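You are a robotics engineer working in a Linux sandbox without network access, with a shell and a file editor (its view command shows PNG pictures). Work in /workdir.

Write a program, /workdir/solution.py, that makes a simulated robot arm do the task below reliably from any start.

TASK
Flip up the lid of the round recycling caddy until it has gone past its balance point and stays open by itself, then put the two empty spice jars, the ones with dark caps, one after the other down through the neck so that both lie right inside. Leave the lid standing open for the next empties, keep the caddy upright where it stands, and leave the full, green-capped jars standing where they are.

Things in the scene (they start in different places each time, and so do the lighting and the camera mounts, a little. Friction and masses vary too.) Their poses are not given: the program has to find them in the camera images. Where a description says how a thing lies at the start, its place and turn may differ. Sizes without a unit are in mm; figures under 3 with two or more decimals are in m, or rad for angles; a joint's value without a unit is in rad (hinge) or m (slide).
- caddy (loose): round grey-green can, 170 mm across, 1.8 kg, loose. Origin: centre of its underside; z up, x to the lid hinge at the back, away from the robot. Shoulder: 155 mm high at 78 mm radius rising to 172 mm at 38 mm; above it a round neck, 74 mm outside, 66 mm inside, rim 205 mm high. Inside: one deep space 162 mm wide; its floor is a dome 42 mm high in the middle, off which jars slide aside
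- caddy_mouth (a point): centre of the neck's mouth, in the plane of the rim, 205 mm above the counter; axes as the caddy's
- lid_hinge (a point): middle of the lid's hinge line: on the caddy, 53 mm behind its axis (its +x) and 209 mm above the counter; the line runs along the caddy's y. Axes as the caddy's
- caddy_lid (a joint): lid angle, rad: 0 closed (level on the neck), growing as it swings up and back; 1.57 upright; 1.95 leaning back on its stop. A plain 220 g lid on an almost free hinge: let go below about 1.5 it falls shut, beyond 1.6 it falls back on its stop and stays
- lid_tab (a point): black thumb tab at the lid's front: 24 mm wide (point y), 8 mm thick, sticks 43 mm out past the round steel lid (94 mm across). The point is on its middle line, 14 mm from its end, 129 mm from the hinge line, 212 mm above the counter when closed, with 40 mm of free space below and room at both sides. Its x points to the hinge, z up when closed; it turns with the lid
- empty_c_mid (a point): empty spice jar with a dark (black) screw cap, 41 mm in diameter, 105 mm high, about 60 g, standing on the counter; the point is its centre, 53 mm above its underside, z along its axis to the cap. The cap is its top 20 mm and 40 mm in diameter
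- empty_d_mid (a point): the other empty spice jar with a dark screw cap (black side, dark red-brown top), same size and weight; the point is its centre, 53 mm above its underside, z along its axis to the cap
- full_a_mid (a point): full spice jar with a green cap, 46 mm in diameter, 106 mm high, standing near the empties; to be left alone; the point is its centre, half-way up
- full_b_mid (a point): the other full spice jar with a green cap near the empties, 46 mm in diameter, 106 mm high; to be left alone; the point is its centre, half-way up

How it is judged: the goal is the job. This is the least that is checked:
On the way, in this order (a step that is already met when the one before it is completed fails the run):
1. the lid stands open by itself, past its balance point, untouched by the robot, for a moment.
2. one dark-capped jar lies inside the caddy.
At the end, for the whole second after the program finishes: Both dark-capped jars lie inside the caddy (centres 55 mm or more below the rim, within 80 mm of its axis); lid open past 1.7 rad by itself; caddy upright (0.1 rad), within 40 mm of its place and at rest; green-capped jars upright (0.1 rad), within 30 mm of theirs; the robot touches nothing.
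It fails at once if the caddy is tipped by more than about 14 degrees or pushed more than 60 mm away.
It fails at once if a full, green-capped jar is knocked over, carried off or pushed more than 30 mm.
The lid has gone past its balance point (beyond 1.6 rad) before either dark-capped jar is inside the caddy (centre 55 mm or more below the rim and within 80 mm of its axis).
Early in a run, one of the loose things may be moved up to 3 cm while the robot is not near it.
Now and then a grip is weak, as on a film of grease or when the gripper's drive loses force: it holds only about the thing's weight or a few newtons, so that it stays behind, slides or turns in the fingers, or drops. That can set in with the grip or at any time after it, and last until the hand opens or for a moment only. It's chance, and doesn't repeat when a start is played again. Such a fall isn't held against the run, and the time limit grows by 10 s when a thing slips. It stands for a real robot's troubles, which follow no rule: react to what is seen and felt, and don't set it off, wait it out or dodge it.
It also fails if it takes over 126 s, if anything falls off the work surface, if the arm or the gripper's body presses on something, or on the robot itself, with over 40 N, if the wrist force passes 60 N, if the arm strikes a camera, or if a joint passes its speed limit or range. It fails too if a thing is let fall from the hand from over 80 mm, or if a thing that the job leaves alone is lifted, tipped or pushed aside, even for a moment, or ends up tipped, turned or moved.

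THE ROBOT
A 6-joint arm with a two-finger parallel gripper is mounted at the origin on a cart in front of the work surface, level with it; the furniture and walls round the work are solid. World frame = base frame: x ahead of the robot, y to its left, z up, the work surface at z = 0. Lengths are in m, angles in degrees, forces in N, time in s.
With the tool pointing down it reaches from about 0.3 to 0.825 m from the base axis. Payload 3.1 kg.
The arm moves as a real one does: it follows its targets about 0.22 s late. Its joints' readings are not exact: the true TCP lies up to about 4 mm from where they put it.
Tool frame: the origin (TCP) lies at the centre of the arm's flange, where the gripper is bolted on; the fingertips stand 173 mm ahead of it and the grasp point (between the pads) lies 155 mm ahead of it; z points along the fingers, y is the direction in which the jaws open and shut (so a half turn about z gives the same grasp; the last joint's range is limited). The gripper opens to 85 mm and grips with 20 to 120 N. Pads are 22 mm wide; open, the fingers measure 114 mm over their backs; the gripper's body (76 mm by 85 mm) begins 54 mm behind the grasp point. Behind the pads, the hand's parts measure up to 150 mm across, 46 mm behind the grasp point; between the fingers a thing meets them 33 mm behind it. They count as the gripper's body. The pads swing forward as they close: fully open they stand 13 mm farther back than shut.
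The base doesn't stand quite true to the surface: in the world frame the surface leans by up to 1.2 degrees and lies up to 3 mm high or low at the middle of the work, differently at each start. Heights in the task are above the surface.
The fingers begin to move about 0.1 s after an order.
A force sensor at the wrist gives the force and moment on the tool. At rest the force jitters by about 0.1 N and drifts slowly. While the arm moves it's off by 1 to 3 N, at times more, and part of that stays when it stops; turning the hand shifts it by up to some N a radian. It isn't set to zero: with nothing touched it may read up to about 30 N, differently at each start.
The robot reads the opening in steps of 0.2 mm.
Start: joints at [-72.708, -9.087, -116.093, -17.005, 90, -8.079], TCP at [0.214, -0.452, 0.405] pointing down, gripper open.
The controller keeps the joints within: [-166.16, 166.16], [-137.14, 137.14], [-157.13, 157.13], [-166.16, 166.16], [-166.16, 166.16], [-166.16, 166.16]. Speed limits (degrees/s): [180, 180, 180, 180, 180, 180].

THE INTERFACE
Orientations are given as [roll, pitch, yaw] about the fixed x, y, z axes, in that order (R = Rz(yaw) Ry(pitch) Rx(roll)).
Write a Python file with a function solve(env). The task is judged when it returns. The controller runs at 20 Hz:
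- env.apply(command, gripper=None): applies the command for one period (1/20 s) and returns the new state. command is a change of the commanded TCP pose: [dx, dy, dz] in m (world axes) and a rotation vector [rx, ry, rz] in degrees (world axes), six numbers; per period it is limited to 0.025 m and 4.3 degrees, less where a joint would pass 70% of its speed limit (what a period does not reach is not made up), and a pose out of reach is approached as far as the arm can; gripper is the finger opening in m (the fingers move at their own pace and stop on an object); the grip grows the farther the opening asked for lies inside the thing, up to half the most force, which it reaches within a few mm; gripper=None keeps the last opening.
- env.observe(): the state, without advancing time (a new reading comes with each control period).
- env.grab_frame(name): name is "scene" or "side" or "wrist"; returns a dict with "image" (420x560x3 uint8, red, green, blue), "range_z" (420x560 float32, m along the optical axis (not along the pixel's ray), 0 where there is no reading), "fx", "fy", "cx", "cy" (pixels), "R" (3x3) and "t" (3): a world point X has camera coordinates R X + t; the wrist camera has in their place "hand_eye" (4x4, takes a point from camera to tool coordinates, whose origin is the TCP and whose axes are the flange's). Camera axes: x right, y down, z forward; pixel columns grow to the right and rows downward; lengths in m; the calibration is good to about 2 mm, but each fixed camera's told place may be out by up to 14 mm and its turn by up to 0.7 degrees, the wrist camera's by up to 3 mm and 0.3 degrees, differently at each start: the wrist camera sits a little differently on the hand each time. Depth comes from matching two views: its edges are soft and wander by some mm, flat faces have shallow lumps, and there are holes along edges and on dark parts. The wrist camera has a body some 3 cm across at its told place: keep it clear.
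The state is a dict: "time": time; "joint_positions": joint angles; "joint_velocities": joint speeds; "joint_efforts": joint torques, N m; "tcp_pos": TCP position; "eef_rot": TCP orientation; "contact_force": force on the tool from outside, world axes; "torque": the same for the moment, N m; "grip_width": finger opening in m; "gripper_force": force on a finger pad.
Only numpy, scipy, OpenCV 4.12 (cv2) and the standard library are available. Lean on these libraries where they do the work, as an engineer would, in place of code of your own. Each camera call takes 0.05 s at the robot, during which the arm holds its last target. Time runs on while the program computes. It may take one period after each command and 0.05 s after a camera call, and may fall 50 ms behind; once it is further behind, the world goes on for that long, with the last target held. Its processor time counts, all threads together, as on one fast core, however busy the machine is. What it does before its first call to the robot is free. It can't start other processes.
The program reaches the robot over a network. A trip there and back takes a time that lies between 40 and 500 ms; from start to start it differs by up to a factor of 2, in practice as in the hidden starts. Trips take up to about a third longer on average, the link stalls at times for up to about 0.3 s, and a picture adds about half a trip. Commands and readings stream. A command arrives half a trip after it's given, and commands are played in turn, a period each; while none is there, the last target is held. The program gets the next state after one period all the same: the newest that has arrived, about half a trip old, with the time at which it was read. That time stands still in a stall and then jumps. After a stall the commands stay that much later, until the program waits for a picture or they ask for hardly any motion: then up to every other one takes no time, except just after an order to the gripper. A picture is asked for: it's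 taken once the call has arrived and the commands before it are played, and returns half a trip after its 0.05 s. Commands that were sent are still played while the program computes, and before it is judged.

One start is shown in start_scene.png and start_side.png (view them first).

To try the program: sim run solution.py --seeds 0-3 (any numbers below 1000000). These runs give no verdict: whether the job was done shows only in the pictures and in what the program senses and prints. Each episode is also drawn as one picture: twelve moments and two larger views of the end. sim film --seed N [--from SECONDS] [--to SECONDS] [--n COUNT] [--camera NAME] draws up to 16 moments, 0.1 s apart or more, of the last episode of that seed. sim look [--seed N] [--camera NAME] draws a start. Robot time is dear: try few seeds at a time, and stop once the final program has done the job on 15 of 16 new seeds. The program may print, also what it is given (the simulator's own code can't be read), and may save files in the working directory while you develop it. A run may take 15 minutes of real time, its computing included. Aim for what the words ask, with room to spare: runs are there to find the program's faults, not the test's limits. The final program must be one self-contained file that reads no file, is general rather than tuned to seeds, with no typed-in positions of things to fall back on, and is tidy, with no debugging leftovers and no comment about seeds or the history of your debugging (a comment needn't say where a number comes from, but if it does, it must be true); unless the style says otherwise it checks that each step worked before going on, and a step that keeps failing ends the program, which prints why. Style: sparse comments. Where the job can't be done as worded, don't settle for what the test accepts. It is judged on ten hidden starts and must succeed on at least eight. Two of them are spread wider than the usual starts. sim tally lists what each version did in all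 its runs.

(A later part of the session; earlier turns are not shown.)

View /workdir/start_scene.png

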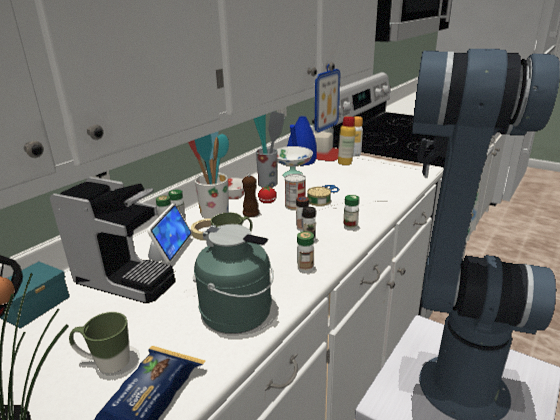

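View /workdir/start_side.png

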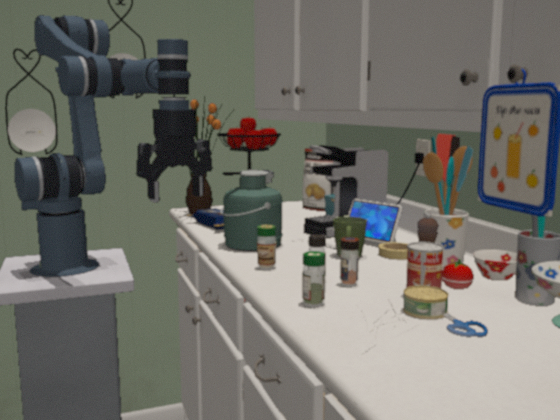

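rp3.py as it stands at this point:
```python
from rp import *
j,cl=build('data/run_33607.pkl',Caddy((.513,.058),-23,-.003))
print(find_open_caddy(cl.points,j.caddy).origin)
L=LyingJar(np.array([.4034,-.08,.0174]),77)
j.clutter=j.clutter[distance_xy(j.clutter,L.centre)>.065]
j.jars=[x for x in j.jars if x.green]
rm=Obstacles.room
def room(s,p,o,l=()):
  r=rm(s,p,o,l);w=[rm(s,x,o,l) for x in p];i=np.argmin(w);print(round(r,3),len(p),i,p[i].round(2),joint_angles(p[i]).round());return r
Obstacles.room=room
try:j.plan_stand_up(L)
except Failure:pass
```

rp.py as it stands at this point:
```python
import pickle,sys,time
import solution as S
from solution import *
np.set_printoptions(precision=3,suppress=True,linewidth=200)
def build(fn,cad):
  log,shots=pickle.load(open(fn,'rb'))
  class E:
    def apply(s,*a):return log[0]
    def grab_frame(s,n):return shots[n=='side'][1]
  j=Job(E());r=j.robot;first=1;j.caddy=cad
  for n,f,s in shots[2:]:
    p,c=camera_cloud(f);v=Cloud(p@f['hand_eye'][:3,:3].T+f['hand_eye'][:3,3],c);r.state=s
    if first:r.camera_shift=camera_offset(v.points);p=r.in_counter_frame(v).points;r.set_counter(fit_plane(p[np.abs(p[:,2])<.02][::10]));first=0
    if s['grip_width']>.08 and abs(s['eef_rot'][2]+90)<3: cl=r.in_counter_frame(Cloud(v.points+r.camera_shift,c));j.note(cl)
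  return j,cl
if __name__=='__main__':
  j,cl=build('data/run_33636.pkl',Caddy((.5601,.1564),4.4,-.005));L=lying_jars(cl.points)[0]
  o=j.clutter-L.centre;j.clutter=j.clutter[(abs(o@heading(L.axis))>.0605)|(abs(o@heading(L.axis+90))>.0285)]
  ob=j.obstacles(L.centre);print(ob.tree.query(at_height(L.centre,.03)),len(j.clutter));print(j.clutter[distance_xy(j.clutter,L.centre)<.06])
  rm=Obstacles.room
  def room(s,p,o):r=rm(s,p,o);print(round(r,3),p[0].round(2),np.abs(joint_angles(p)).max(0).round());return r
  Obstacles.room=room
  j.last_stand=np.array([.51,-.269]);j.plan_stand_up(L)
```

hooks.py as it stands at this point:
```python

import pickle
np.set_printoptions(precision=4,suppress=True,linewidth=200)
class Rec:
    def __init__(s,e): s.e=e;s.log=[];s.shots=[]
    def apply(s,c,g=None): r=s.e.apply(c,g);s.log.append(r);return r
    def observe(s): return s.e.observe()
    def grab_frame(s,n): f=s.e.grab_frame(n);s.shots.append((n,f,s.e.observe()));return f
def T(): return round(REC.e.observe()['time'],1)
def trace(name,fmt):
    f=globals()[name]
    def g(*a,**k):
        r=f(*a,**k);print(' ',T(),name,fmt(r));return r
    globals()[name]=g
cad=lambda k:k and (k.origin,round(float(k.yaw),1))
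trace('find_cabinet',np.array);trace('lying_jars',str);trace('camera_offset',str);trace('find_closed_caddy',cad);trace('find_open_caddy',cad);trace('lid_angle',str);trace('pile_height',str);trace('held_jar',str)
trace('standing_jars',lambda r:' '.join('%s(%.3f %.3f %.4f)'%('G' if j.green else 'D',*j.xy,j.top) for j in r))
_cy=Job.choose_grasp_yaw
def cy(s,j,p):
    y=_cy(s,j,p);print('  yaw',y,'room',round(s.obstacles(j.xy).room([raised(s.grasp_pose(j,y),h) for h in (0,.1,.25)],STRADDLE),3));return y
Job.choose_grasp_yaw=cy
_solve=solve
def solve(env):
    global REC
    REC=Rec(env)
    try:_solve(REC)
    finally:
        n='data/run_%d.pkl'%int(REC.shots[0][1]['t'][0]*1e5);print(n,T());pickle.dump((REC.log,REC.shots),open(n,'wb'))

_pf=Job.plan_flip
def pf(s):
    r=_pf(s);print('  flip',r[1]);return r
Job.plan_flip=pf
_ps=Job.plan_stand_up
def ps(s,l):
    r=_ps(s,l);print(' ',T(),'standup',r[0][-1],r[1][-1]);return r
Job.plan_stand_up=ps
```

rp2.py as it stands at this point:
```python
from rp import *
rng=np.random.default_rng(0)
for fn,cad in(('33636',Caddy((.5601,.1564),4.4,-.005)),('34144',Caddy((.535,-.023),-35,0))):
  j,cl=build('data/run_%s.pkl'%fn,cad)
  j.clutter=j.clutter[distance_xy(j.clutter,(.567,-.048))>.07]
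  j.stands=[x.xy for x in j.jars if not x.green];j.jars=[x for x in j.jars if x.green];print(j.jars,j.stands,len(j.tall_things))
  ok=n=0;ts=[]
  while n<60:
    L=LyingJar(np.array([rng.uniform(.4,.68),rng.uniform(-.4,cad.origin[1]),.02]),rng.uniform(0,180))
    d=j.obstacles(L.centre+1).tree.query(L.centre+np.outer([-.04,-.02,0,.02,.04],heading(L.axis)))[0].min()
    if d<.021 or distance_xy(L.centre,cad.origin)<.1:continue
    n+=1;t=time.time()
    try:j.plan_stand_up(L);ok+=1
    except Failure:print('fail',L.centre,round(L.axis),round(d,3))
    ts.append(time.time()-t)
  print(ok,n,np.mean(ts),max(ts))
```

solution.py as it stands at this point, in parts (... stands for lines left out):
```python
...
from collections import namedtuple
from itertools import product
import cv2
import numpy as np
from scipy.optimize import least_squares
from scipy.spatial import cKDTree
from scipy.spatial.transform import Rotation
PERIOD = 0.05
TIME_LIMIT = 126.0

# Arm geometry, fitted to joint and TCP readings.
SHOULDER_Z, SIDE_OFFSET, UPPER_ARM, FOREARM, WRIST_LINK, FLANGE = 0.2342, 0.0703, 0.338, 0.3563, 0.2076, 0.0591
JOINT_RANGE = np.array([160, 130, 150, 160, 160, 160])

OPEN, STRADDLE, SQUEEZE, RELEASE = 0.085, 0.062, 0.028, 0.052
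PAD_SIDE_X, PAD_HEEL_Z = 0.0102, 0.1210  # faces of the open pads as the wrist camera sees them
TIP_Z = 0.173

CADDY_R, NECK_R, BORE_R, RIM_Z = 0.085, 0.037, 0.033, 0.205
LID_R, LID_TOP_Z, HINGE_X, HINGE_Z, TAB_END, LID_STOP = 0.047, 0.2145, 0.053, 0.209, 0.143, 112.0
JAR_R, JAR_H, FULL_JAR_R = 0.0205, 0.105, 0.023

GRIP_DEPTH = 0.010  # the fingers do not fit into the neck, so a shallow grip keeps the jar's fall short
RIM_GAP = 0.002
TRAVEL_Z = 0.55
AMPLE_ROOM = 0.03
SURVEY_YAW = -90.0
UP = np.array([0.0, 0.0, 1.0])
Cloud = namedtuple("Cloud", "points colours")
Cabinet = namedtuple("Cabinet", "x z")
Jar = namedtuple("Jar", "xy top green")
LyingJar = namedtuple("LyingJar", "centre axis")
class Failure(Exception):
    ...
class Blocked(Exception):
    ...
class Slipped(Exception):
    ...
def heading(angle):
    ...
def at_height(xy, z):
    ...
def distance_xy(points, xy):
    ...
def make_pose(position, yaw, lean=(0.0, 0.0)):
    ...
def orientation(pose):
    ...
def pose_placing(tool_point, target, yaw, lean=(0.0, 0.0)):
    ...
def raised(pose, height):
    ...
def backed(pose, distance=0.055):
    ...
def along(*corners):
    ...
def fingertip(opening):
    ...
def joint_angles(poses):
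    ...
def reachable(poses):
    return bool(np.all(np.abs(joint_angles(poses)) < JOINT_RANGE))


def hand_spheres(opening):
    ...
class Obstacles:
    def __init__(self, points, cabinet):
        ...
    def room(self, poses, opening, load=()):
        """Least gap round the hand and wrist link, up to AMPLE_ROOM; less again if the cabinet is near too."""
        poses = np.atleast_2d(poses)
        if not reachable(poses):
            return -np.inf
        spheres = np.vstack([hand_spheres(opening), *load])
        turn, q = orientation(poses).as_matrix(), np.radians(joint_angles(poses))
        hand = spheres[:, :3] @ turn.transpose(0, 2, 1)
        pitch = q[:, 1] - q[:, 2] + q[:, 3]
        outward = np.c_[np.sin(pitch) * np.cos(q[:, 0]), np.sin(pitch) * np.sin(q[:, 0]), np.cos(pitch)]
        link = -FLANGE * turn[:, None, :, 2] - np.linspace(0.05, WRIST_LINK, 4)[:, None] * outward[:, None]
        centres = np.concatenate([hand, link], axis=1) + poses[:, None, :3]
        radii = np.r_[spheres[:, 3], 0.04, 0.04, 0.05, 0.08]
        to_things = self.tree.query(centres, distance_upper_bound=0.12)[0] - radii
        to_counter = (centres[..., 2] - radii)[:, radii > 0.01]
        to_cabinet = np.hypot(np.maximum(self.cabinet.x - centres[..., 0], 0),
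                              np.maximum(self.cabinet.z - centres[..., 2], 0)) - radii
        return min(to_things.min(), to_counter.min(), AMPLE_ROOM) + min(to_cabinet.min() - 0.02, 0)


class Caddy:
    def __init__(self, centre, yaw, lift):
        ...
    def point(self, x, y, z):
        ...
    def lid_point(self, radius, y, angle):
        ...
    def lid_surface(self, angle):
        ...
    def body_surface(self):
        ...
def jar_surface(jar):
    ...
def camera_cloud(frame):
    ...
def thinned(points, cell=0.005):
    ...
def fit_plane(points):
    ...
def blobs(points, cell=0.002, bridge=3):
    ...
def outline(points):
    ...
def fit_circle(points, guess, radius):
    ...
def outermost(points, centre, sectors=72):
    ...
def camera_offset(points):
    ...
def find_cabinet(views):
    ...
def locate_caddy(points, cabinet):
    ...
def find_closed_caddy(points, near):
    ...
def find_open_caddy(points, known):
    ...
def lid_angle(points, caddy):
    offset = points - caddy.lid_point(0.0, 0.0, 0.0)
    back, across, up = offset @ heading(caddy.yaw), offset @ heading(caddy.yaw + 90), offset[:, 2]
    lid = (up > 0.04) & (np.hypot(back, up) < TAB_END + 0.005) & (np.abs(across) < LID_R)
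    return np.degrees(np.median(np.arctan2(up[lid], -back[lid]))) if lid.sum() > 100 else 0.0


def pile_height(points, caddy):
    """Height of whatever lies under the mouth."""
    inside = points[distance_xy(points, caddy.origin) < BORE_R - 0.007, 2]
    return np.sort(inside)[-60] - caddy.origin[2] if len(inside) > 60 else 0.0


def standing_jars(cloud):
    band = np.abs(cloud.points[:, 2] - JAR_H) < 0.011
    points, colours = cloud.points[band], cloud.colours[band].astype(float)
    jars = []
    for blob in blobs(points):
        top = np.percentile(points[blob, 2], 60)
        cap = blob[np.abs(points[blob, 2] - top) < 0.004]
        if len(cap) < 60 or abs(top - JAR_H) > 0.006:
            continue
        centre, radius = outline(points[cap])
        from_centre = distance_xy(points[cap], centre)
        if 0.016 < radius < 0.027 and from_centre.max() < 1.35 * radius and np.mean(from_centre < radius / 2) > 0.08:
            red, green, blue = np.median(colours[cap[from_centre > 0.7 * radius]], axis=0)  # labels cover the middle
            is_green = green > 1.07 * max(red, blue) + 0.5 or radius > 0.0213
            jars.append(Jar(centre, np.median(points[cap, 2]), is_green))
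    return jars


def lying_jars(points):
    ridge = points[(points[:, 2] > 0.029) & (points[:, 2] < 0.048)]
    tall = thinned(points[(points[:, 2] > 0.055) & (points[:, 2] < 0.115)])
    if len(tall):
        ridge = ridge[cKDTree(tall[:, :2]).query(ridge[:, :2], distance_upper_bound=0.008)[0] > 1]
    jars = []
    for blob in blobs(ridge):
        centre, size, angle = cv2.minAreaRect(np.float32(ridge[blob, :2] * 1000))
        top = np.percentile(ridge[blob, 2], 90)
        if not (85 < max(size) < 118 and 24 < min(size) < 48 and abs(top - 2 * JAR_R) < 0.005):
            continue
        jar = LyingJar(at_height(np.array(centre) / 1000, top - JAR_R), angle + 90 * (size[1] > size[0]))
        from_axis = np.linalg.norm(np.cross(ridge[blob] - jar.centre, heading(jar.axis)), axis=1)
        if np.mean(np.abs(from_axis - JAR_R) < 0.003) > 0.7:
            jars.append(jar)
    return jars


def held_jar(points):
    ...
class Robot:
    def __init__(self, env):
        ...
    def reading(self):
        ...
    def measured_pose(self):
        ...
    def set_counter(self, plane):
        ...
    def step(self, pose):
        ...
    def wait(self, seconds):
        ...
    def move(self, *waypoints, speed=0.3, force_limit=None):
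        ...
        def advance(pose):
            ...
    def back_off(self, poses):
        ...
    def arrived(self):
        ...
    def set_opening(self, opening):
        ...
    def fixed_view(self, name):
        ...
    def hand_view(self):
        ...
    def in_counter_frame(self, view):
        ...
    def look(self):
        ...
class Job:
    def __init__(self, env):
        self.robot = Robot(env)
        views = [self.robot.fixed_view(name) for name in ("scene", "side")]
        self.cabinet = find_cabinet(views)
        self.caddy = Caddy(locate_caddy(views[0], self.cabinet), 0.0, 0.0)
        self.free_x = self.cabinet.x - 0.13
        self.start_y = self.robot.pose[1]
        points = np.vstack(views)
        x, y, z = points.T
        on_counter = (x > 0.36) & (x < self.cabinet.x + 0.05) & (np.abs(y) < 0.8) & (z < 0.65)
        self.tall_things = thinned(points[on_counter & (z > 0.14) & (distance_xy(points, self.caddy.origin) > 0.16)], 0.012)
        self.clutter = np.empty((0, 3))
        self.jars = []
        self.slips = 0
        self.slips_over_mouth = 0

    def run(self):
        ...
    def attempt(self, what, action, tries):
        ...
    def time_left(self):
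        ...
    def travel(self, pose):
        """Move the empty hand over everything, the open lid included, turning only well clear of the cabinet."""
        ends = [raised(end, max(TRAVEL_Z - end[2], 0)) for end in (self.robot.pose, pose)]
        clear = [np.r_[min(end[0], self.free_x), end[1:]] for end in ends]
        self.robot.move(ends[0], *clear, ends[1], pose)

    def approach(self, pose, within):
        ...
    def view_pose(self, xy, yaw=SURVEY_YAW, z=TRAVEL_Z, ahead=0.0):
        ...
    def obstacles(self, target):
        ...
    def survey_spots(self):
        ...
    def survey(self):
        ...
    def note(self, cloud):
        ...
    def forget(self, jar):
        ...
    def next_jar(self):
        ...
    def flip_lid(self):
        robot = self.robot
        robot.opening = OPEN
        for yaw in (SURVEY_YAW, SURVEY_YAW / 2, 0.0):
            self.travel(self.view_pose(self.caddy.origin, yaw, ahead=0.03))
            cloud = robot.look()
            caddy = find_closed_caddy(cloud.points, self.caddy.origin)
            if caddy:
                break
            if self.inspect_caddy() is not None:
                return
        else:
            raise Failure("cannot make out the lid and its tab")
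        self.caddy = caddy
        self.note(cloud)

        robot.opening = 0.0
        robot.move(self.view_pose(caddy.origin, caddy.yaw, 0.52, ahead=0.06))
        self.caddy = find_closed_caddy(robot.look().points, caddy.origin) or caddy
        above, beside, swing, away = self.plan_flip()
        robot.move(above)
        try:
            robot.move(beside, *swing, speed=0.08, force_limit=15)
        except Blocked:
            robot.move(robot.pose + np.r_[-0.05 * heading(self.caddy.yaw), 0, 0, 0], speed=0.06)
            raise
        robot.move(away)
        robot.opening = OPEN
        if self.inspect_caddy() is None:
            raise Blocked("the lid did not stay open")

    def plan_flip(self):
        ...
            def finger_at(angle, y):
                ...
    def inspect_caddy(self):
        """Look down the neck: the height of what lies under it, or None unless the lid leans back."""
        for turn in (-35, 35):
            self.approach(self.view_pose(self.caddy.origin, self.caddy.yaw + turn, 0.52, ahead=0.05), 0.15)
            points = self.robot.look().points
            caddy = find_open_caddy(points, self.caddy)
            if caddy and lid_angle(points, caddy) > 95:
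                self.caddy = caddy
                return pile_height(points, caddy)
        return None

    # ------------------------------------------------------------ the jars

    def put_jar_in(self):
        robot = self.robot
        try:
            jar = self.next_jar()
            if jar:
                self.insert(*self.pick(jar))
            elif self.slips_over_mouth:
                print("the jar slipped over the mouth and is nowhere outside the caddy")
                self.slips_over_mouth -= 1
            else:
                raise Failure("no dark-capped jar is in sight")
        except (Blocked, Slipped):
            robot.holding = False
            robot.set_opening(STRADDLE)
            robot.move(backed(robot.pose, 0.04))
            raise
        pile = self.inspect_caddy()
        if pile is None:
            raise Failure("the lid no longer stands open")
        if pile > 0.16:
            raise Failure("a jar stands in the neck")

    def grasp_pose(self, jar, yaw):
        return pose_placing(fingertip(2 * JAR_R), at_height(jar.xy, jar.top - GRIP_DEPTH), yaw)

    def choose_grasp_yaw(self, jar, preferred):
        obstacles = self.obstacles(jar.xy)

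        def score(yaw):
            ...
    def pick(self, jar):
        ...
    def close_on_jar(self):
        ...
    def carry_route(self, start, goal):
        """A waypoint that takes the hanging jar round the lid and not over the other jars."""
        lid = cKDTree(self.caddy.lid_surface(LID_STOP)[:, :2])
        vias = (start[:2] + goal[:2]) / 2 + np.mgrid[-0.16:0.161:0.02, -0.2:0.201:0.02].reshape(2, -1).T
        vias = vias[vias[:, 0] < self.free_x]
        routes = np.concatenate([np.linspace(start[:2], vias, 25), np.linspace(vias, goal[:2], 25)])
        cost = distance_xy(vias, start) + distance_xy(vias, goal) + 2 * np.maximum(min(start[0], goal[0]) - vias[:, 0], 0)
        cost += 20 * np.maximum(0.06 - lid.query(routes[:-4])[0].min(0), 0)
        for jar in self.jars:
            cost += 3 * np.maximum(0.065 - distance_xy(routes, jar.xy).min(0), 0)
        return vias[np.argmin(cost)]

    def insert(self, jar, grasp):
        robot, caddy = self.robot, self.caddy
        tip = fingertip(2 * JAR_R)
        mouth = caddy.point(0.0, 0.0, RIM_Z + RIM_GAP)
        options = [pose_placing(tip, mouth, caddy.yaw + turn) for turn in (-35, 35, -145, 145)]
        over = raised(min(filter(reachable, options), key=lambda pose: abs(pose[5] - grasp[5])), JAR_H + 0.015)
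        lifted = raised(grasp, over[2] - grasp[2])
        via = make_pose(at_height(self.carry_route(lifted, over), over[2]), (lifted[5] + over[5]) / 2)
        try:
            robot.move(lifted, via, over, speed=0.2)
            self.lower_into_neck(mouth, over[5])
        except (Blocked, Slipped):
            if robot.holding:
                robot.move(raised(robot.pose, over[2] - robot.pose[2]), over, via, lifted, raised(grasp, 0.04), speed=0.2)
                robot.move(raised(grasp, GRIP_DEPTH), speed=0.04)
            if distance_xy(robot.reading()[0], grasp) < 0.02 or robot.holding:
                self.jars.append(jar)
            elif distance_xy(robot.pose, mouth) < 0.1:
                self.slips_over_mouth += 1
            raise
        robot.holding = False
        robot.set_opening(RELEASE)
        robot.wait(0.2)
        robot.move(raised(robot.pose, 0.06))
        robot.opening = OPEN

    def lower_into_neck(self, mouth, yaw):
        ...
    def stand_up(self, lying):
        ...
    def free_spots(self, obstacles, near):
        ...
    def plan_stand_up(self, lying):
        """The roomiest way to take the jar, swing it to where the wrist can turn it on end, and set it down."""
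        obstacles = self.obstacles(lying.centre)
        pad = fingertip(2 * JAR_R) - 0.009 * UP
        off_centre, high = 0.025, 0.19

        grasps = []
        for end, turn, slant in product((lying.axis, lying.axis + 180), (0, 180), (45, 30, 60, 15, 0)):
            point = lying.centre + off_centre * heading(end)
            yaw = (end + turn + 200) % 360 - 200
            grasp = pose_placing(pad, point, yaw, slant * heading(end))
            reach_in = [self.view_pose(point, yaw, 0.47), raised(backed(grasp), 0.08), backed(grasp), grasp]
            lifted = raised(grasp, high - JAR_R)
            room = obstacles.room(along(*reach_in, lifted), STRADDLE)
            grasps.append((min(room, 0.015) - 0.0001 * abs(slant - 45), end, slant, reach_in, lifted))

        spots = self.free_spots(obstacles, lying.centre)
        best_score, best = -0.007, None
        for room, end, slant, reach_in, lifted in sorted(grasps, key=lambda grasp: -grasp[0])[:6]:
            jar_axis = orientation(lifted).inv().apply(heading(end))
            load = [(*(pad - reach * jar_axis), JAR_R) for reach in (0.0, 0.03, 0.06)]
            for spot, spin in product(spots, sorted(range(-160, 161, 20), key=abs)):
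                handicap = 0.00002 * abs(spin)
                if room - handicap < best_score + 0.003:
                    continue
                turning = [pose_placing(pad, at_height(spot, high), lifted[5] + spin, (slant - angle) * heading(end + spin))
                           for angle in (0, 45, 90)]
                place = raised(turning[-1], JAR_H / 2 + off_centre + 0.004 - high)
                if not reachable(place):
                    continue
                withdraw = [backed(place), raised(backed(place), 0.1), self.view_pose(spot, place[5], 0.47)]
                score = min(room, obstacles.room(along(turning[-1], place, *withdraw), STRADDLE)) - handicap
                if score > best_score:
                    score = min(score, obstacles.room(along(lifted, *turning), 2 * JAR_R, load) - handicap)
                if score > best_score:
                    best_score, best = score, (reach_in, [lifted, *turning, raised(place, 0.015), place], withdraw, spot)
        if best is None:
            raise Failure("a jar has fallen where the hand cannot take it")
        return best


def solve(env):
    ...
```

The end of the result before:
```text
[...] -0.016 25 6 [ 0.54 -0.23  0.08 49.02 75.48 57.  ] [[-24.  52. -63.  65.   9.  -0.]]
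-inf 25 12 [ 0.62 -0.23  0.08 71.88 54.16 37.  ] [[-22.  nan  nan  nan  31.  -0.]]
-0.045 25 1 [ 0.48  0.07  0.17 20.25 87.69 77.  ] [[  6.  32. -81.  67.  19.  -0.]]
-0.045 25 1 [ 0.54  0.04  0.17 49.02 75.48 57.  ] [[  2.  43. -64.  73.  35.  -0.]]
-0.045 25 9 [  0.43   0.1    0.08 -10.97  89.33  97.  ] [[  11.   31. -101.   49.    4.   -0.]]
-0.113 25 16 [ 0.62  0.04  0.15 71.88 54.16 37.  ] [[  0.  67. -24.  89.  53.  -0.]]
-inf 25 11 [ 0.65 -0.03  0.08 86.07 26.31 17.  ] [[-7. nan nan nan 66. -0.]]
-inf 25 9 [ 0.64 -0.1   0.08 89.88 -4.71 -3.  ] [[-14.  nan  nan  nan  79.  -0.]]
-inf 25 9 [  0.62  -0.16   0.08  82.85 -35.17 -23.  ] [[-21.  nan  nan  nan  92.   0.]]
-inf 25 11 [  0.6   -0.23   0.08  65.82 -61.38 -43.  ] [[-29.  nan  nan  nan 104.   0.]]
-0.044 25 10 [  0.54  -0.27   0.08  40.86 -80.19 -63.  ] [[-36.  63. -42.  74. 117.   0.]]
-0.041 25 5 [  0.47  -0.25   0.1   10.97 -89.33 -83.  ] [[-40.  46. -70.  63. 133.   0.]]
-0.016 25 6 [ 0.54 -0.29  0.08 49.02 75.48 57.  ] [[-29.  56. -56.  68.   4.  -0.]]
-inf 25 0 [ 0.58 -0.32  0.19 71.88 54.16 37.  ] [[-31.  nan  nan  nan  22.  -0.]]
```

```bash
cd /workdir; python3 - <<'E'
s=open('solution.py').read()
def rep(a,b):
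    global s
    assert s.count(a)==1,a
    s=s.replace(a,b)
def between(a,b,new):
    global s
    i=s.index(a);j=s.index(b,i);s=s[:i]+new+s[j:]
rep('''    return bool(np.all(np.abs(joint_angles(poses)) < JOINT_RANGE))
''','''    joints = joint_angles(poses)
    return bool(np.all(np.abs(joints) < JOINT_RANGE) and np.all(joints[:, 4] > 15))
''')
rep('''        link = -FLANGE * turn[:, None, :, 2] - np.linspace(0.05, WRIST_LINK, 4)[:, None] * outward[:, None]
        centres = np.concatenate([hand, link], axis=1) + poses[:, None, :3]
        radii = np.r_[spheres[:, 3], 0.04, 0.04, 0.05, 0.08]
''','''        sideways = np.c_[-np.sin(q[:, 0]), np.cos(q[:, 0]), np.zeros(len(q))]
        link = -FLANGE * turn[:, None, :, 2] + LINK_SPHERES[:, :2] @ np.stack([outward, sideways], axis=1)
        centres = np.concatenate([hand, link], axis=1) + poses[:, None, :3]
        radii = np.r_[spheres[:, 3], LINK_SPHERES[:, 2]]
''')
rep('''
OPEN, STRADDLE''','''LINK_SPHERES = np.array([(-0.05, 0, 0.04), (-0.1, 0, 0.04), (-0.15, 0, 0.04)]
                        + [(-WRIST_LINK, side, 0.055) for side in (-0.07, 0, 0.07)])

OPEN, STRADDLE''')
rep("(45, 30, 60, 15, 0)","(45, 30, 60, 15, 5)")
rep('''            load = [''','''            erect = 90 if slant >= 30 else 81  # let go 9 degrees off plumb, a jar still settles upright
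            load = [''')
rep("for angle in (0, 45, 90)]","for angle in (0, erect / 2, erect)]")
rep("JAR_H / 2 + off_centre + 0.004 - high","JAR_H / 2 + off_centre + 0.005 - high")
# standing jars: height tolerance
rep("- JAR_H) < 0.011","- JAR_H) < 0.013")
rep("abs(top - JAR_H) > 0.006","abs(top - JAR_H) > 0.009")
# look inside
between("def pile_height","def standing_jars",'''def contents(points, caddy):
    """What is seen inside the caddy, relative to its origin."""
    points = points - caddy.origin
    radius = np.hypot(points[:, 0], points[:, 1])
    return points[(radius < BORE_R - 0.007) | ((radius < 0.06) & (points[:, 2] < 0.14))]


def pile_height(inside):
    return np.sort(inside[:, 2])[-60]


def has_grown(before, after):
    above_floor = after[after[:, 2] > DOME_Z - 0.007]
    return np.sum(cKDTree(before).query(above_floor)[0] > 0.008) > 300


''')
rep("CADDY_R, NECK_R, BORE_R, RIM_Z = 0.085, 0.037, 0.033, 0.205","CADDY_R, NECK_R, BORE_R, RIM_Z, DOME_Z = 0.085, 0.037, 0.033, 0.205, 0.042")
rep("        self.slips_over_mouth = 0\n","        self.inside = None\n")
rep("if self.inspect_caddy() is not None:","if self.inspect_caddy():")
rep("if self.inspect_caddy() is None:","if not self.inspect_caddy():")
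rep('''"""Look down the neck: the height of what lies under it, or None unless the lid leans back."""''','''"""Look down the neck; true if the mouth is free and the lid leans back."""''')
rep('''                self.caddy = caddy
                return pile_height(points, caddy)
        return None
''','''                self.caddy, self.inside = caddy, contents(points, caddy)
                return True
        return False
''')
between("    def put_jar_in","    def grasp_pose",'''    def put_jar_in(self):
        robot, before = self.robot, self.inside
        try:
            jar = self.next_jar()
            self.insert(*self.pick(jar))
        except (Blocked, Slipped) as trouble:
            robot.holding = False
            robot.set_opening(STRADDLE)
            robot.move(backed(robot.pose, 0.04))
            near_mouth = distance_xy(robot.pose, self.caddy.origin) < 0.06
            if not (near_mouth and self.inspect_caddy() and has_grown(before, self.inside)):
                raise
            print("%s and fell into the caddy" % trouble)
        else:
            if not self.inspect_caddy():
                raise Failure("the mouth is blocked or the lid no longer stands open")
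        if pile_height(self.inside) > RIM_Z - 0.04:
            raise Failure("a jar stands in the neck")

''')
rep('''                if jar:
                    return jar
        return None
''','''                if jar:
                    return jar
        raise Failure("no dark-capped jar is left in sight; one has slipped away, into the caddy or elsewhere")
''')
rep('''            elif distance_xy(robot.pose, mouth) < 0.1:
                self.slips_over_mouth += 1
''','')
rep('''            jar = self.next_jar()
            self.insert(*self.pick(jar))''','''            self.insert(*self.pick(self.next_jar()))''')
rep('"no dark-capped jar is left in sight; one has slipped away, into the caddy or elsewhere"','"cannot find another dark-capped jar on the counter"')
rep('''        cost = distance_xy(vias, start) + distance_xy(vias, goal) + 2 * np.maximum(min(start[0], goal[0]) - vias[:, 0], 0)
''','''        cost = distance_xy(vias, start) + distance_xy(vias, goal)
        cost += 2 * np.maximum(goal[0] - routes[..., 0], 0).mean(0)
''')
rep("takes the hanging jar round the lid and not over the other jars","takes the hanging jar round the lid, clear of the other jars and the counter's edge")
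open('solution.py','w').write(s)
h=open('hooks.py').read()
h=h.replace("trace('pile_height',str)","trace('pile_height',str);trace('has_grown',str)")
open('hooks.py','w').write(h)
E
python3 rp2.py | grep -v fail; python3 rp3.py | tail -3
cat > rp4.py <<'E'
from rp import *
for fn,cad in(('34144',Caddy((.535,-.023),-35,0)),('34045',Caddy((.567,.14),-34,-.004)),('35631',Caddy((.5,.07),-13,-.003))):
  j,cl=build('data/run_%s.pkl'%fn,cad);r=j.robot;prev=None
  for n,f,s in pickle.load(open('data/run_%s.pkl'%fn,'rb'))[1][2:]:
    if s['time']<20 or abs(s['eef_rot'][2]+90)<3 or s['grip_width']<.08:continue
    p,c=camera_cloud(f);r.state=s;P=r.in_counter_frame(Cloud(p@f['hand_eye'][:3,:3].T+f['hand_eye'][:3,3]+r.camera_shift,c)).points
    k=find_open_caddy(P,cad)
    if k:
      I=contents(P,k)
      if prev is not None:print(fn,s['time'],len(I),np.sum(cKDTree(prev).query(I[I[:,2]>.035])[0]>.008),pile_height(I))
      prev=I
E
python3 rp4.py
```

```text
[Jar(xy=array([ 0.426, -0.307]), top=np.float64(0.103520749342836), green=np.True_), Jar(xy=array([ 0.55 , -0.229]), top=np.float64(0.10359237037648), green=np.True_)] [array([ 0.447, -0.153]), array([ 0.509, -0.27 ])] 6602
49 60 0.1175302505493164 0.41939711570739746
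[Jar(xy=array([ 0.621, -0.16 ]), top=np.float64(0.10700419908936298), green=np.True_), Jar(xy=array([ 0.604, -0.367]), top=np.float64(0.10763310074712323), green=np.True_)] [array([ 0.416, -0.188]), array([ 0.496, -0.371])] 6322
53 60 0.12185955047607422 0.31879472732543945
0.003 25 17 [ 0.39 -0.12  0.19 -1.12 -4.87 77.  ] [[ -27.    7. -147.  -63.   95. -104.]]
0.019 25 6 [   0.41   -0.45    0.12  -17.1   -74.05 -103.  ] [[-58.  46. -66.  48. 133.  14.]]
0.03 19 0 [   0.41   -0.04    0.35    1.12    4.87 -103.  ] [[ -15.  -22. -135.  -24.   85.   88.]]
34144 41.3083 7277 1758 0.12371842164404906
34144 60.775 6980 1235 0.12058706439585873
34045 39.4417 7492 1457 0.1190883435193199
34045 58.8667 7271 1177 0.08055447381169714
35631 53.7417 7390 1300 0.11249238555180827
35631 75.4083 7306 1 0.11227604874160144
```

```bash
cd /workdir; python3 - <<'E'
s=open('solution.py').read()
def rep(a,b):
    global s
    assert s.count(a)==1,a
    s=s.replace(a,b)
rep('''        ends = [raised(end, max(TRAVEL_Z - end[2], 0)) for end in (self.robot.pose, pose)]
        clear = [np.r_[min(end[0], self.free_x), end[1:]] for end in ends]
        self.robot.move(ends[0], *clear, ends[1], pose)
''','''        here = self.robot.pose
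        ends = [make_pose(at_height(backed(end, -TIP_Z), TRAVEL_Z), end[5]) for end in (here, pose)]
        clear = [self.view_pose(end, end[5]) for end in ends]
        self.robot.move(raised(here, np.clip(TRAVEL_Z - here[2], 0, 0.08)), ends[0], *clear, ends[1], pose)
''')
rep('''        via = make_pose(at_height(self.carry_route(lifted, over), over[2]), (lifted[5] + over[5]) / 2)
''','''        bend = self.carry_route(lifted, over)
        legs = np.cumsum([0, distance_xy(lifted, bend), distance_xy(bend, over)])
        via = make_pose(at_height(bend, over[2]), np.interp(legs[1], legs[::2], [lifted[5], over[5]]))
''')
open('solution.py','w').write(s)
E
cat solution.py hooks.py drop.py > devdrop.py; sim run devdrop.py --seeds 11 | grep -v -e find_c -e camera_off -e lid_angle -e find_open
sed 's/and st\[.tcp_pos.\]\[2\]>.47 and abs(c\[0\])+abs(c\[1\])>.005/and st["tcp_pos"][2]>.44 and c[2]<-.003/' drop.py > drop2.py; cat solution.py hooks.py drop2.py > devdrop2.py; sim run devdrop2.py --seeds 20 | grep -v -e find_c -e camera_off -e lid_angle -e find_open; sed -n '/^class Job/,$p' solution.py
```

```text
seed 11: ran (70.83 s, 0.6 s of it while the program computed)
  peaks (forces smoothed over 0.04 s; joint_speed as a share of its limit): {'wrist_N': 5.08, 'joint_speed': 0.38}
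  printed:
      4.7 standing_jars G(0.573 -0.379 0.1058) G(0.431 -0.176 0.1056) D(0.567 -0.278 0.1055)
      6.5 standing_jars G(0.572 -0.376 0.1049) G(0.430 -0.175 0.1050) D(0.566 -0.277 0.1046) D(0.520 -0.099 0.1044)
      8.3 standing_jars G(0.430 -0.175 0.1039) D(0.520 -0.100 0.1033)
      11.4 standing_jars 
      flip [  0.5225   0.2349   0.2876  19.6117  45.9933 -23.0936]
    the lid stands open
      yaw -90 room 0.03
      26.8 standing_jars G(0.431 -0.175 0.1030) D(0.520 -0.101 0.1026)
      yaw -90 room 0.03
      forced drop [ 0.5138 -0.0918  0.4744]
      35.2 has_grown False
    putting jar 1 in: the jar left the fingers
      yaw -90 room 0.03
      38.6 standing_jars D(0.568 -0.278 0.1038)
      yaw -90 room 0.03
      46.1 held_jar (array([0.0021, 0.    , 0.1588]), array([-0.0045,  0.    ,  1.    ]))
      53.9 pile_height 0.11140877947034472
    jar 1 is in the caddy
      56.1 standing_jars G(0.432 -0.175 0.1039)
      56.1 lying_jars []
      57.9 standing_jars G(0.572 -0.377 0.1045) G(0.431 -0.175 0.1049)
      57.9 lying_jars []
      59.7 standing_jars G(0.573 -0.379 0.1057) G(0.432 -0.177 0.1055)
      59.7 lying_jars []
      63.0 standing_jars 
      63.0 lying_jars []
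      65.0 standing_jars 
      65.0 lying_jars []
      69.3 standing_jars G(0.574 -0.380 0.1067)
      69.3 lying_jars []
    stopped: cannot find another dark-capped jar on the counter
    data/run_33607.pkl 69.3
seed 11 drawn, picture: /workdir/pics/film_37_11.png
1 run
seed 20: ran (62.69 s, 0.48 s of it while the program computed)
  peaks (forces smoothed over 0.04 s; joint_speed as a share of its limit): {'wrist_N': 4.61, 'joint_speed': 0.4}
  printed:
      4.6 standing_jars G(0.486 -0.204 0.1055) G(0.600 -0.211 0.1053) D(0.532 -0.389 0.1051)
      6.5 standing_jars G(0.600 -0.209 0.1041) G(0.487 -0.204 0.1044) D(0.415 -0.260 0.1039)
      8.3 standing_jars 
      10.3 standing_jars 
      flip [  0.5213  -0.0318   0.2857   5.6223 -49.6829   6.4563]
    the lid stands open
      yaw -90 room 0.03
      26.1 standing_jars D(0.413 -0.262 0.1036)
      yaw -90 room 0.03
      33.6 held_jar (array([0.0016, 0.    , 0.1589]), array([-0.0152,  0.    ,  0.9999]))
      forced drop [0.565  0.1484 0.4613]
      39.8 has_grown True
    the jar left the fingers and fell into the caddy
      39.8 pile_height 0.1281998214304831
    jar 1 is in the caddy
      yaw -90 room 0.03
      43.7 standing_jars D(0.531 -0.390 0.1031)
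      yaw -90 room 0.03
      52.7 held_jar (array([0.0013, 0.    , 0.1579]), array([-0.0011,  0.    ,  1.    ]))
      61.2 pile_height 0.12716696276146106
    jar 2 is in the caddy
    data/run_35163.pkl 61.2
seed 20 drawn, picture: /workdir/pics/film_38_20.png
1 run
class Job:
    def __init__(self, env):
        self.robot = Robot(env)
        views = [self.robot.fixed_view(name) for name in ("scene", "side")]
        self.cabinet = find_cabinet(views)
        self.caddy = Caddy(locate_caddy(views[0], self.cabinet), 0.0, 0.0)
        self.free_x = self.cabinet.x - 0.13
        self.start_y = self.robot.pose[1]
        points = np.vstack(views)
        x, y, z = points.T
        on_counter = (x > 0.36) & (x < self.cabinet.x + 0.05) & (np.abs(y) < 0.8) & (z < 0.65)
        self.tall_things = thinned(points[on_counter & (z > 0.14) & (distance_xy(points, self.caddy.origin) > 0.16)], 0.012)
        self.clutter = np.empty((0, 3))
        self.jars = []
        self.slips = 0
        self.inside = None

    def run(self):
        self.survey()
        self.attempt("opening the lid", self.flip_lid, 3)
        print("the lid stands open")
        for count in (1, 2):
            self.attempt("putting jar %d in" % count, self.put_jar_in, 6)
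            print("jar %d is in the caddy" % count)

    def attempt(self, what, action, tries):
        for _ in range(tries):
            try:
                return action()
            except (Blocked, Slipped) as trouble:
                print("%s: %s" % (what, trouble))
                self.slips += isinstance(trouble, Slipped)
                if self.time_left() < 0:
                    raise Failure("%s: out of time" % what)
        raise Failure("%s keeps failing" % what)

    def time_left(self):
        return TIME_LIMIT + 10 * self.slips - self.robot.state["time"]

    def travel(self, pose):
        """Move the empty hand over everything, the open lid included, turning only well clear of the cabinet."""
        here = self.robot.pose
        ends = [make_pose(at_height(backed(end, -TIP_Z), TRAVEL_Z), end[5]) for end in (here, pose)]
        clear = [self.view_pose(end, end[5]) for end in ends]
        self.robot.move(raised(here, np.clip(TRAVEL_Z - here[2], 0, 0.08)), ends[0], *clear, ends[1], pose)

    def approach(self, pose, within):
        if distance_xy(self.robot.pose, pose) < within:
            self.robot.move(pose)
        else:
            self.travel(pose)

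    def view_pose(self, xy, yaw=SURVEY_YAW, z=TRAVEL_Z, ahead=0.0):
        position = at_height(xy, z) - ahead * heading(yaw)
        position[0] = min(position[0], self.free_x)
        return make_pose(position, yaw)

    def obstacles(self, target):
        """Everything but the jar standing at the target."""
        points = [self.clutter, self.tall_things, self.caddy.body_surface(), self.caddy.lid_surface(LID_STOP)]
        points += [jar_surface(jar) for jar in self.jars if distance_xy(jar.xy, target) > JAR_R]
        return Obstacles(np.vstack(points), self.cabinet)

    # ------------------------------------------------------------ finding things

    def survey_spots(self):
        """Places along the counter from the arm's start to the caddy."""
        x, y = self.caddy.origin[:2]
        return [(x + 0.02, along) for along in np.linspace(self.start_y + 0.05, y - 0.06, 4)[:-1]]

    def survey(self):
        robot = self.robot
        first, *others = self.survey_spots()
        self.travel(self.view_pose(first))
        robot.camera_shift = camera_offset(robot.hand_view().points)
        view = robot.hand_view()
        points = robot.in_counter_frame(view).points
        robot.set_counter(fit_plane(points[np.abs(points[:, 2]) < 0.02][::10]))
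        self.note(robot.in_counter_frame(view))
        for spot in others:
            self.travel(self.view_pose(spot))
            self.note(robot.look())

    def note(self, cloud):
        """Add what a view shows to what is known; the newer sighting of a jar counts."""
        x, _, z = cloud.points.T
        from_caddy = distance_xy(cloud.points, self.caddy.origin)
        keep = (x < self.cabinet.x + 0.03) & (z > 0.012) & (from_caddy > np.where(z > 0.12, 0.15, CADDY_R))
        things = Cloud(cloud.points[keep], cloud.colours[keep])
        seen = standing_jars(things)
        self.jars = seen + [old for old in self.jars if all(distance_xy(old.xy, new.xy) > 0.036 for new in seen)]
        self.clutter = np.vstack([self.clutter, thinned(things.points)])
        for jar in self.jars:
            self.clutter = self.clutter[distance_xy(self.clutter, jar.xy) > JAR_R + 0.011]
        return seen

    def forget(self, jar):
        self.jars = [other for other in self.jars if other is not jar]

    def next_jar(self):
        """An upright empty: a known one, or one searched for and if need be stood up."""
        robot = self.robot
        x, y = self.caddy.origin[:2]
        spots = sorted(self.survey_spots(), key=lambda spot: distance_xy(spot, robot.pose))
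        spots += [(x, y + 0.12), (x, y + 0.3), (x, self.start_y - 0.1)]
        for spot in [None, *spots]:
            fallen = []
            if spot is not None and self.time_left() > 6:
                robot.opening = OPEN
                self.travel(self.view_pose(spot))
                cloud = robot.look()
                self.note(cloud)
                fallen = lying_jars(cloud.points)
            empties = [jar for jar in self.jars if not jar.green]
            if empties:
                return min(empties, key=lambda jar: distance_xy(jar.xy, self.caddy.origin))
            for lying in fallen:
                jar = self.stand_up(lying)
                if jar:
                    return jar
        raise Failure("cannot find another dark-capped jar on the counter")

    # ------------------------------------------------------------ the lid

    def flip_lid(self):
        robot = self.robot
        robot.opening = OPEN
        for yaw in (SURVEY_YAW, SURVEY_YAW / 2, 0.0):
            self.travel(self.view_pose(self.caddy.origin, yaw, ahead=0.03))
            cloud = robot.look()
            caddy = find_closed_caddy(cloud.points, self.caddy.origin)
            if caddy:
                break
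            if self.inspect_caddy():
                return
        else:
            raise Failure("cannot make out the lid and its tab")
        self.caddy = caddy
        self.note(cloud)

        robot.opening = 0.0
        robot.move(self.view_pose(caddy.origin, caddy.yaw, 0.52, ahead=0.06))
        self.caddy = find_closed_caddy(robot.look().points, caddy.origin) or caddy
        above, beside, swing, away = self.plan_flip()
        robot.move(above)
        try:
            robot.move(beside, *swing, speed=0.08, force_limit=15)
        except Blocked:
            robot.move(robot.pose + np.r_[-0.05 * heading(self.caddy.yaw), 0, 0, 0], speed=0.06)
            raise
        robot.move(away)
        robot.opening = OPEN
        if not self.inspect_caddy():
            raise Blocked("the lid did not stay open")

    def plan_flip(self):
        """The shut fingers reach under the tab from one side, lift it and straighten as the lid rises."""
        caddy, tip, plans = self.caddy, fingertip(0.0), []
        things = np.vstack([self.clutter, self.tall_things])
        obstacles = Obstacles(things[distance_xy(things, caddy.origin) > CADDY_R + 0.04], self.cabinet)
        for side, skew in product((1, -1), (0, -10, 10, -20, 20)):
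            def finger_at(angle, y):
                risen = np.clip((angle - 20) / 65, 0, 1)
                lean = 50 * (1 - risen) * heading(caddy.yaw + side * 90 + skew) - 24 * risen * heading(caddy.yaw)
                return pose_placing(tip, caddy.lid_point(0.124, side * y, angle), caddy.yaw + skew * (1 - risen), lean)

            beside = finger_at(-14, 0.035)
            swing = [finger_at(-14, 0.006)] + [finger_at(angle, 0.002) for angle in np.linspace(-14, 97, 16)]
            above = raised(beside, 0.075)
            away = swing[-1] + np.r_[-0.03 * heading(caddy.yaw) + 0.03 * UP, 0, 0, 0]
            poses = [above, beside, *swing, away]
            if reachable(poses):
                fold = max(np.abs(joint_angles(poses)[:, 2]).max() - 135, 0)
                score = obstacles.room(poses, 0.0) - 0.0005 * (abs(skew) + fold) - 0.02 * max(beside[1], 0)
                plans.append((score, (above, beside, swing, away)))
        if not plans:
            raise Failure("the tab is out of reach")
        return max(plans, key=lambda plan: plan[0])[1]

    def inspect_caddy(self):
        """Look down the neck; true if the mouth is free and the lid leans back."""
        for turn in (-35, 35):
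            self.approach(self.view_pose(self.caddy.origin, self.caddy.yaw + turn, 0.52, ahead=0.05), 0.15)
            points = self.robot.look().points
            caddy = find_open_caddy(points, self.caddy)
            if caddy and lid_angle(points, caddy) > 95:
                self.caddy, self.inside = caddy, contents(points, caddy)
                return True
        return False

    # ------------------------------------------------------------ the jars

    def put_jar_in(self):
        robot, before = self.robot, self.inside
        try:
            self.insert(*self.pick(self.next_jar()))
        except (Blocked, Slipped) as trouble:
            robot.holding = False
            robot.set_opening(STRADDLE)
            robot.move(backed(robot.pose, 0.04))
            near_mouth = distance_xy(robot.pose, self.caddy.origin) < 0.06
            if not (near_mouth and self.inspect_caddy() and has_grown(before, self.inside)):
                raise
            print("%s and fell into the caddy" % trouble)
        else:
            if not self.inspect_caddy():
                raise Failure("the mouth is blocked or the lid no longer stands open")
        if pile_height(self.inside) > RIM_Z - 0.04:
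            raise Failure("a jar stands in the neck")

    def grasp_pose(self, jar, yaw):
        return pose_placing(fingertip(2 * JAR_R), at_height(jar.xy, jar.top - GRIP_DEPTH), yaw)

    def choose_grasp_yaw(self, jar, preferred):
        obstacles = self.obstacles(jar.xy)

        def score(yaw):
            column = [raised(self.grasp_pose(jar, yaw), height) for height in np.linspace(0, 0.25, 6)]
            return obstacles.room(column, STRADDLE) - 0.00008 * abs(yaw - preferred)

        yaw = max(range(-190, 61, 10), key=score)
        if score(yaw) == -np.inf:
            raise Failure("a jar is out of reach")
        return yaw

    def pick(self, jar):
        robot = self.robot
        robot.opening = STRADDLE
        yaw = self.choose_grasp_yaw(jar, SURVEY_YAW)
        for _ in range(3):
            self.approach(raised(self.grasp_pose(jar, yaw), 0.085), 0.05)
            aimed, aimed_yaw = jar, yaw
            self.forget(aimed)
            seen = [new for new in self.note(robot.look()) if not new.green and distance_xy(new.xy, aimed.xy) < 0.045]
            if not seen:
                raise Blocked("the jar is not where it was")
            jar = min(seen, key=lambda new: distance_xy(new.xy, aimed.xy))
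            yaw = self.choose_grasp_yaw(jar, aimed_yaw)
            if distance_xy(jar.xy, aimed.xy) < 0.01 and abs(yaw - aimed_yaw) <= 20:
                break
        grasp = self.grasp_pose(jar, yaw)
        robot.move(raised(grasp, 0.025), speed=0.15)
        robot.move(grasp, speed=0.04, force_limit=10)
        self.close_on_jar()
        self.forget(jar)
        return jar, grasp

    def close_on_jar(self):
        robot = self.robot
        for _ in range(3):
            robot.set_opening(SQUEEZE)
            if not SQUEEZE + 0.005 < robot.state["grip_width"] < 2 * JAR_R + 0.0015:
                raise Blocked("the fingers did not close on an empty jar")
            if robot.state["gripper_force"] > 12:
                robot.holding = True
                return
            print("the grip is weak, gripping again")
            robot.set_opening(STRADDLE)
        raise Blocked("the grip stays weak")

    def carry_route(self, start, goal):
        """A waypoint that takes the hanging jar round the lid, clear of the other jars and the counter's edge."""
        lid = cKDTree(self.caddy.lid_surface(LID_STOP)[:, :2])
        vias = (start[:2] + goal[:2]) / 2 + np.mgrid[-0.16:0.161:0.02, -0.2:0.201:0.02].reshape(2, -1).T
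        vias = vias[vias[:, 0] < self.free_x]
        routes = np.concatenate([np.linspace(start[:2], vias, 25), np.linspace(vias, goal[:2], 25)])
        cost = distance_xy(vias, start) + distance_xy(vias, goal)
        cost += 2 * np.maximum(goal[0] - routes[..., 0], 0).mean(0)
        cost += 20 * np.maximum(0.06 - lid.query(routes[:-4])[0].min(0), 0)
        for jar in self.jars:
            cost += 3 * np.maximum(0.065 - distance_xy(routes, jar.xy).min(0), 0)
        return vias[np.argmin(cost)]

    def insert(self, jar, grasp):
        robot, caddy = self.robot, self.caddy
        tip = fingertip(2 * JAR_R)
        mouth = caddy.point(0.0, 0.0, RIM_Z + RIM_GAP)
        options = [pose_placing(tip, mouth, caddy.yaw + turn) for turn in (-35, 35, -145, 145)]
        over = raised(min(filter(reachable, options), key=lambda pose: abs(pose[5] - grasp[5])), JAR_H + 0.015)
        lifted = raised(grasp, over[2] - grasp[2])
        bend = self.carry_route(lifted, over)
        legs = np.cumsum([0, distance_xy(lifted, bend), distance_xy(bend, over)])
        via = make_pose(at_height(bend, over[2]), np.interp(legs[1], legs[::2], [lifted[5], over[5]]))
        try:
            robot.move(lifted, via, over, speed=0.2)
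            self.lower_into_neck(mouth, over[5])
        except (Blocked, Slipped):
            if robot.holding:
                robot.move(raised(robot.pose, over[2] - robot.pose[2]), over, via, lifted, raised(grasp, 0.04), speed=0.2)
                robot.move(raised(grasp, GRIP_DEPTH), speed=0.04)
            if distance_xy(robot.reading()[0], grasp) < 0.02 or robot.holding:
                self.jars.append(jar)
            raise
        robot.holding = False
        robot.set_opening(RELEASE)
        robot.wait(0.2)
        robot.move(raised(robot.pose, 0.06))
        robot.opening = OPEN

    def lower_into_neck(self, mouth, yaw):
        """See how the jar sits in the fingers and lower it plumb until they are just above the rim."""
        robot = self.robot
        held = held_jar(robot.hand_view().points)
        if held is None or abs(held[1][0]) > 0.4:
            raise Slipped("the jar has turned in the fingers")
        top, axis = held
        between_tips = top + axis * (fingertip(2 * JAR_R)[2] - top[2])
        lean = np.degrees(np.arcsin(axis[0])) * heading(yaw)
        release = raised(pose_placing(between_tips, mouth, yaw, lean), PAD_SIDE_X * abs(axis[0]))
        robot.move(raised(release, JAR_H + 0.015), raised(release, JAR_H - 0.02), speed=0.06, force_limit=10)
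        robot.move(raised(release, 0.012), speed=0.08, force_limit=10)
        robot.move(release, speed=0.025, force_limit=20)

    # ------------------------------------------------------------ a jar that has fallen over

    def stand_up(self, lying):
        """Take a lying jar near one end with the hand aslant, turn it on end and set it down."""
        robot = self.robot
        self.travel(self.view_pose(lying.centre, ahead=0.03))
        cloud = robot.look()
        self.note(cloud)
        seen = [new for new in lying_jars(cloud.points) if distance_xy(new.centre, lying.centre) < 0.08]
        if not seen:
            return None
        for old in (lying, seen[0]):
            offset = self.clutter - old.centre
            lengthwise, across = np.abs(offset @ heading(old.axis)), np.abs(offset @ heading(old.axis + 90))
            self.clutter = self.clutter[(lengthwise > JAR_H / 2 + 0.008) | (across > JAR_R + 0.008)]
        reach_in, carry, withdraw, spot = self.plan_stand_up(seen[0])
        robot.opening = STRADDLE
        self.travel(reach_in[0])
        robot.move(*reach_in[1:-1], speed=0.2)
        robot.move(reach_in[-1], speed=0.05, force_limit=10)
        self.close_on_jar()
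        robot.move(*carry[:-1], speed=0.2)
        robot.move(carry[-1], speed=0.03, force_limit=15)
        robot.holding = False
        robot.set_opening(STRADDLE)
        robot.move(*withdraw, speed=0.2)
        return Jar(spot, JAR_H, False)

    def free_spots(self, obstacles, near):
        """A few bare places to stand a jar on, the roomiest and nearest first."""
        grid = np.array([(self.free_x - back, y, 0.03) for back in (0.04, 0.09, 0.14)
                         for y in np.arange(self.start_y + 0.03, self.caddy.origin[1], 0.03)])
        gap = obstacles.tree.query(grid)[0]
        spots = []
        for i in np.argsort(0.15 * distance_xy(grid, near) - np.minimum(gap, 0.1)):
            if gap[i] > 0.05 and all(distance_xy(grid[i], spot) > 0.055 for spot in spots):
                spots.append(grid[i, :2])
        return spots[:6]

    def plan_stand_up(self, lying):
        """The roomiest way to take the jar, swing it to where the wrist can turn it on end, and set it down."""
        obstacles = self.obstacles(lying.centre)
        pad = fingertip(2 * JAR_R) - 0.009 * UP
        off_centre, high = 0.025, 0.19

        grasps = []
        for end, turn, slant in product((lying.axis, lying.axis + 180), (0, 180), (45, 30, 60, 15, 5)):
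            point = lying.centre + off_centre * heading(end)
            yaw = (end + turn + 200) % 360 - 200
            grasp = pose_placing(pad, point, yaw, slant * heading(end))
            reach_in = [self.view_pose(point, yaw, 0.47), raised(backed(grasp), 0.08), backed(grasp), grasp]
            lifted = raised(grasp, high - JAR_R)
            room = obstacles.room(along(*reach_in, lifted), STRADDLE)
            grasps.append((min(room, 0.015) - 0.0001 * abs(slant - 45), end, slant, reach_in, lifted))

        spots = self.free_spots(obstacles, lying.centre)
        best_score, best = -0.007, None
        for room, end, slant, reach_in, lifted in sorted(grasps, key=lambda grasp: -grasp[0])[:6]:
            jar_axis = orientation(lifted).inv().apply(heading(end))
            erect = 90 if slant >= 30 else 81  # let go 9 degrees off plumb, a jar still settles upright
            load = [(*(pad - reach * jar_axis), JAR_R) for reach in (0.0, 0.03, 0.06)]
            for spot, spin in product(spots, sorted(range(-160, 161, 20), key=abs)):
                handicap = 0.00002 * abs(spin)
                if room - handicap < best_score + 0.003:
                    continue
                turning = [pose_placing(pad, at_height(spot, high), lifted[5] + spin, (slant - angle) * heading(end + spin))
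                           for angle in (0, erect / 2, erect)]
                place = raised(turning[-1], JAR_H / 2 + off_centre + 0.005 - high)
                if not reachable(place):
                    continue
                withdraw = [backed(place), raised(backed(place), 0.1), self.view_pose(spot, place[5], 0.47)]
                score = min(room, obstacles.room(along(turning[-1], place, *withdraw), STRADDLE)) - handicap
                if score > best_score:
                    score = min(score, obstacles.room(along(lifted, *turning), 2 * JAR_R, load) - handicap)
                if score > best_score:
                    best_score, best = score, (reach_in, [lifted, *turning, raised(place, 0.015), place], withdraw, spot)
        if best is None:
            raise Failure("a jar has fallen where the hand cannot take it")
        return best


def solve(env):
    try:
        Job(env).run()
    except Failure as failure:
        print("stopped:", failure)
```

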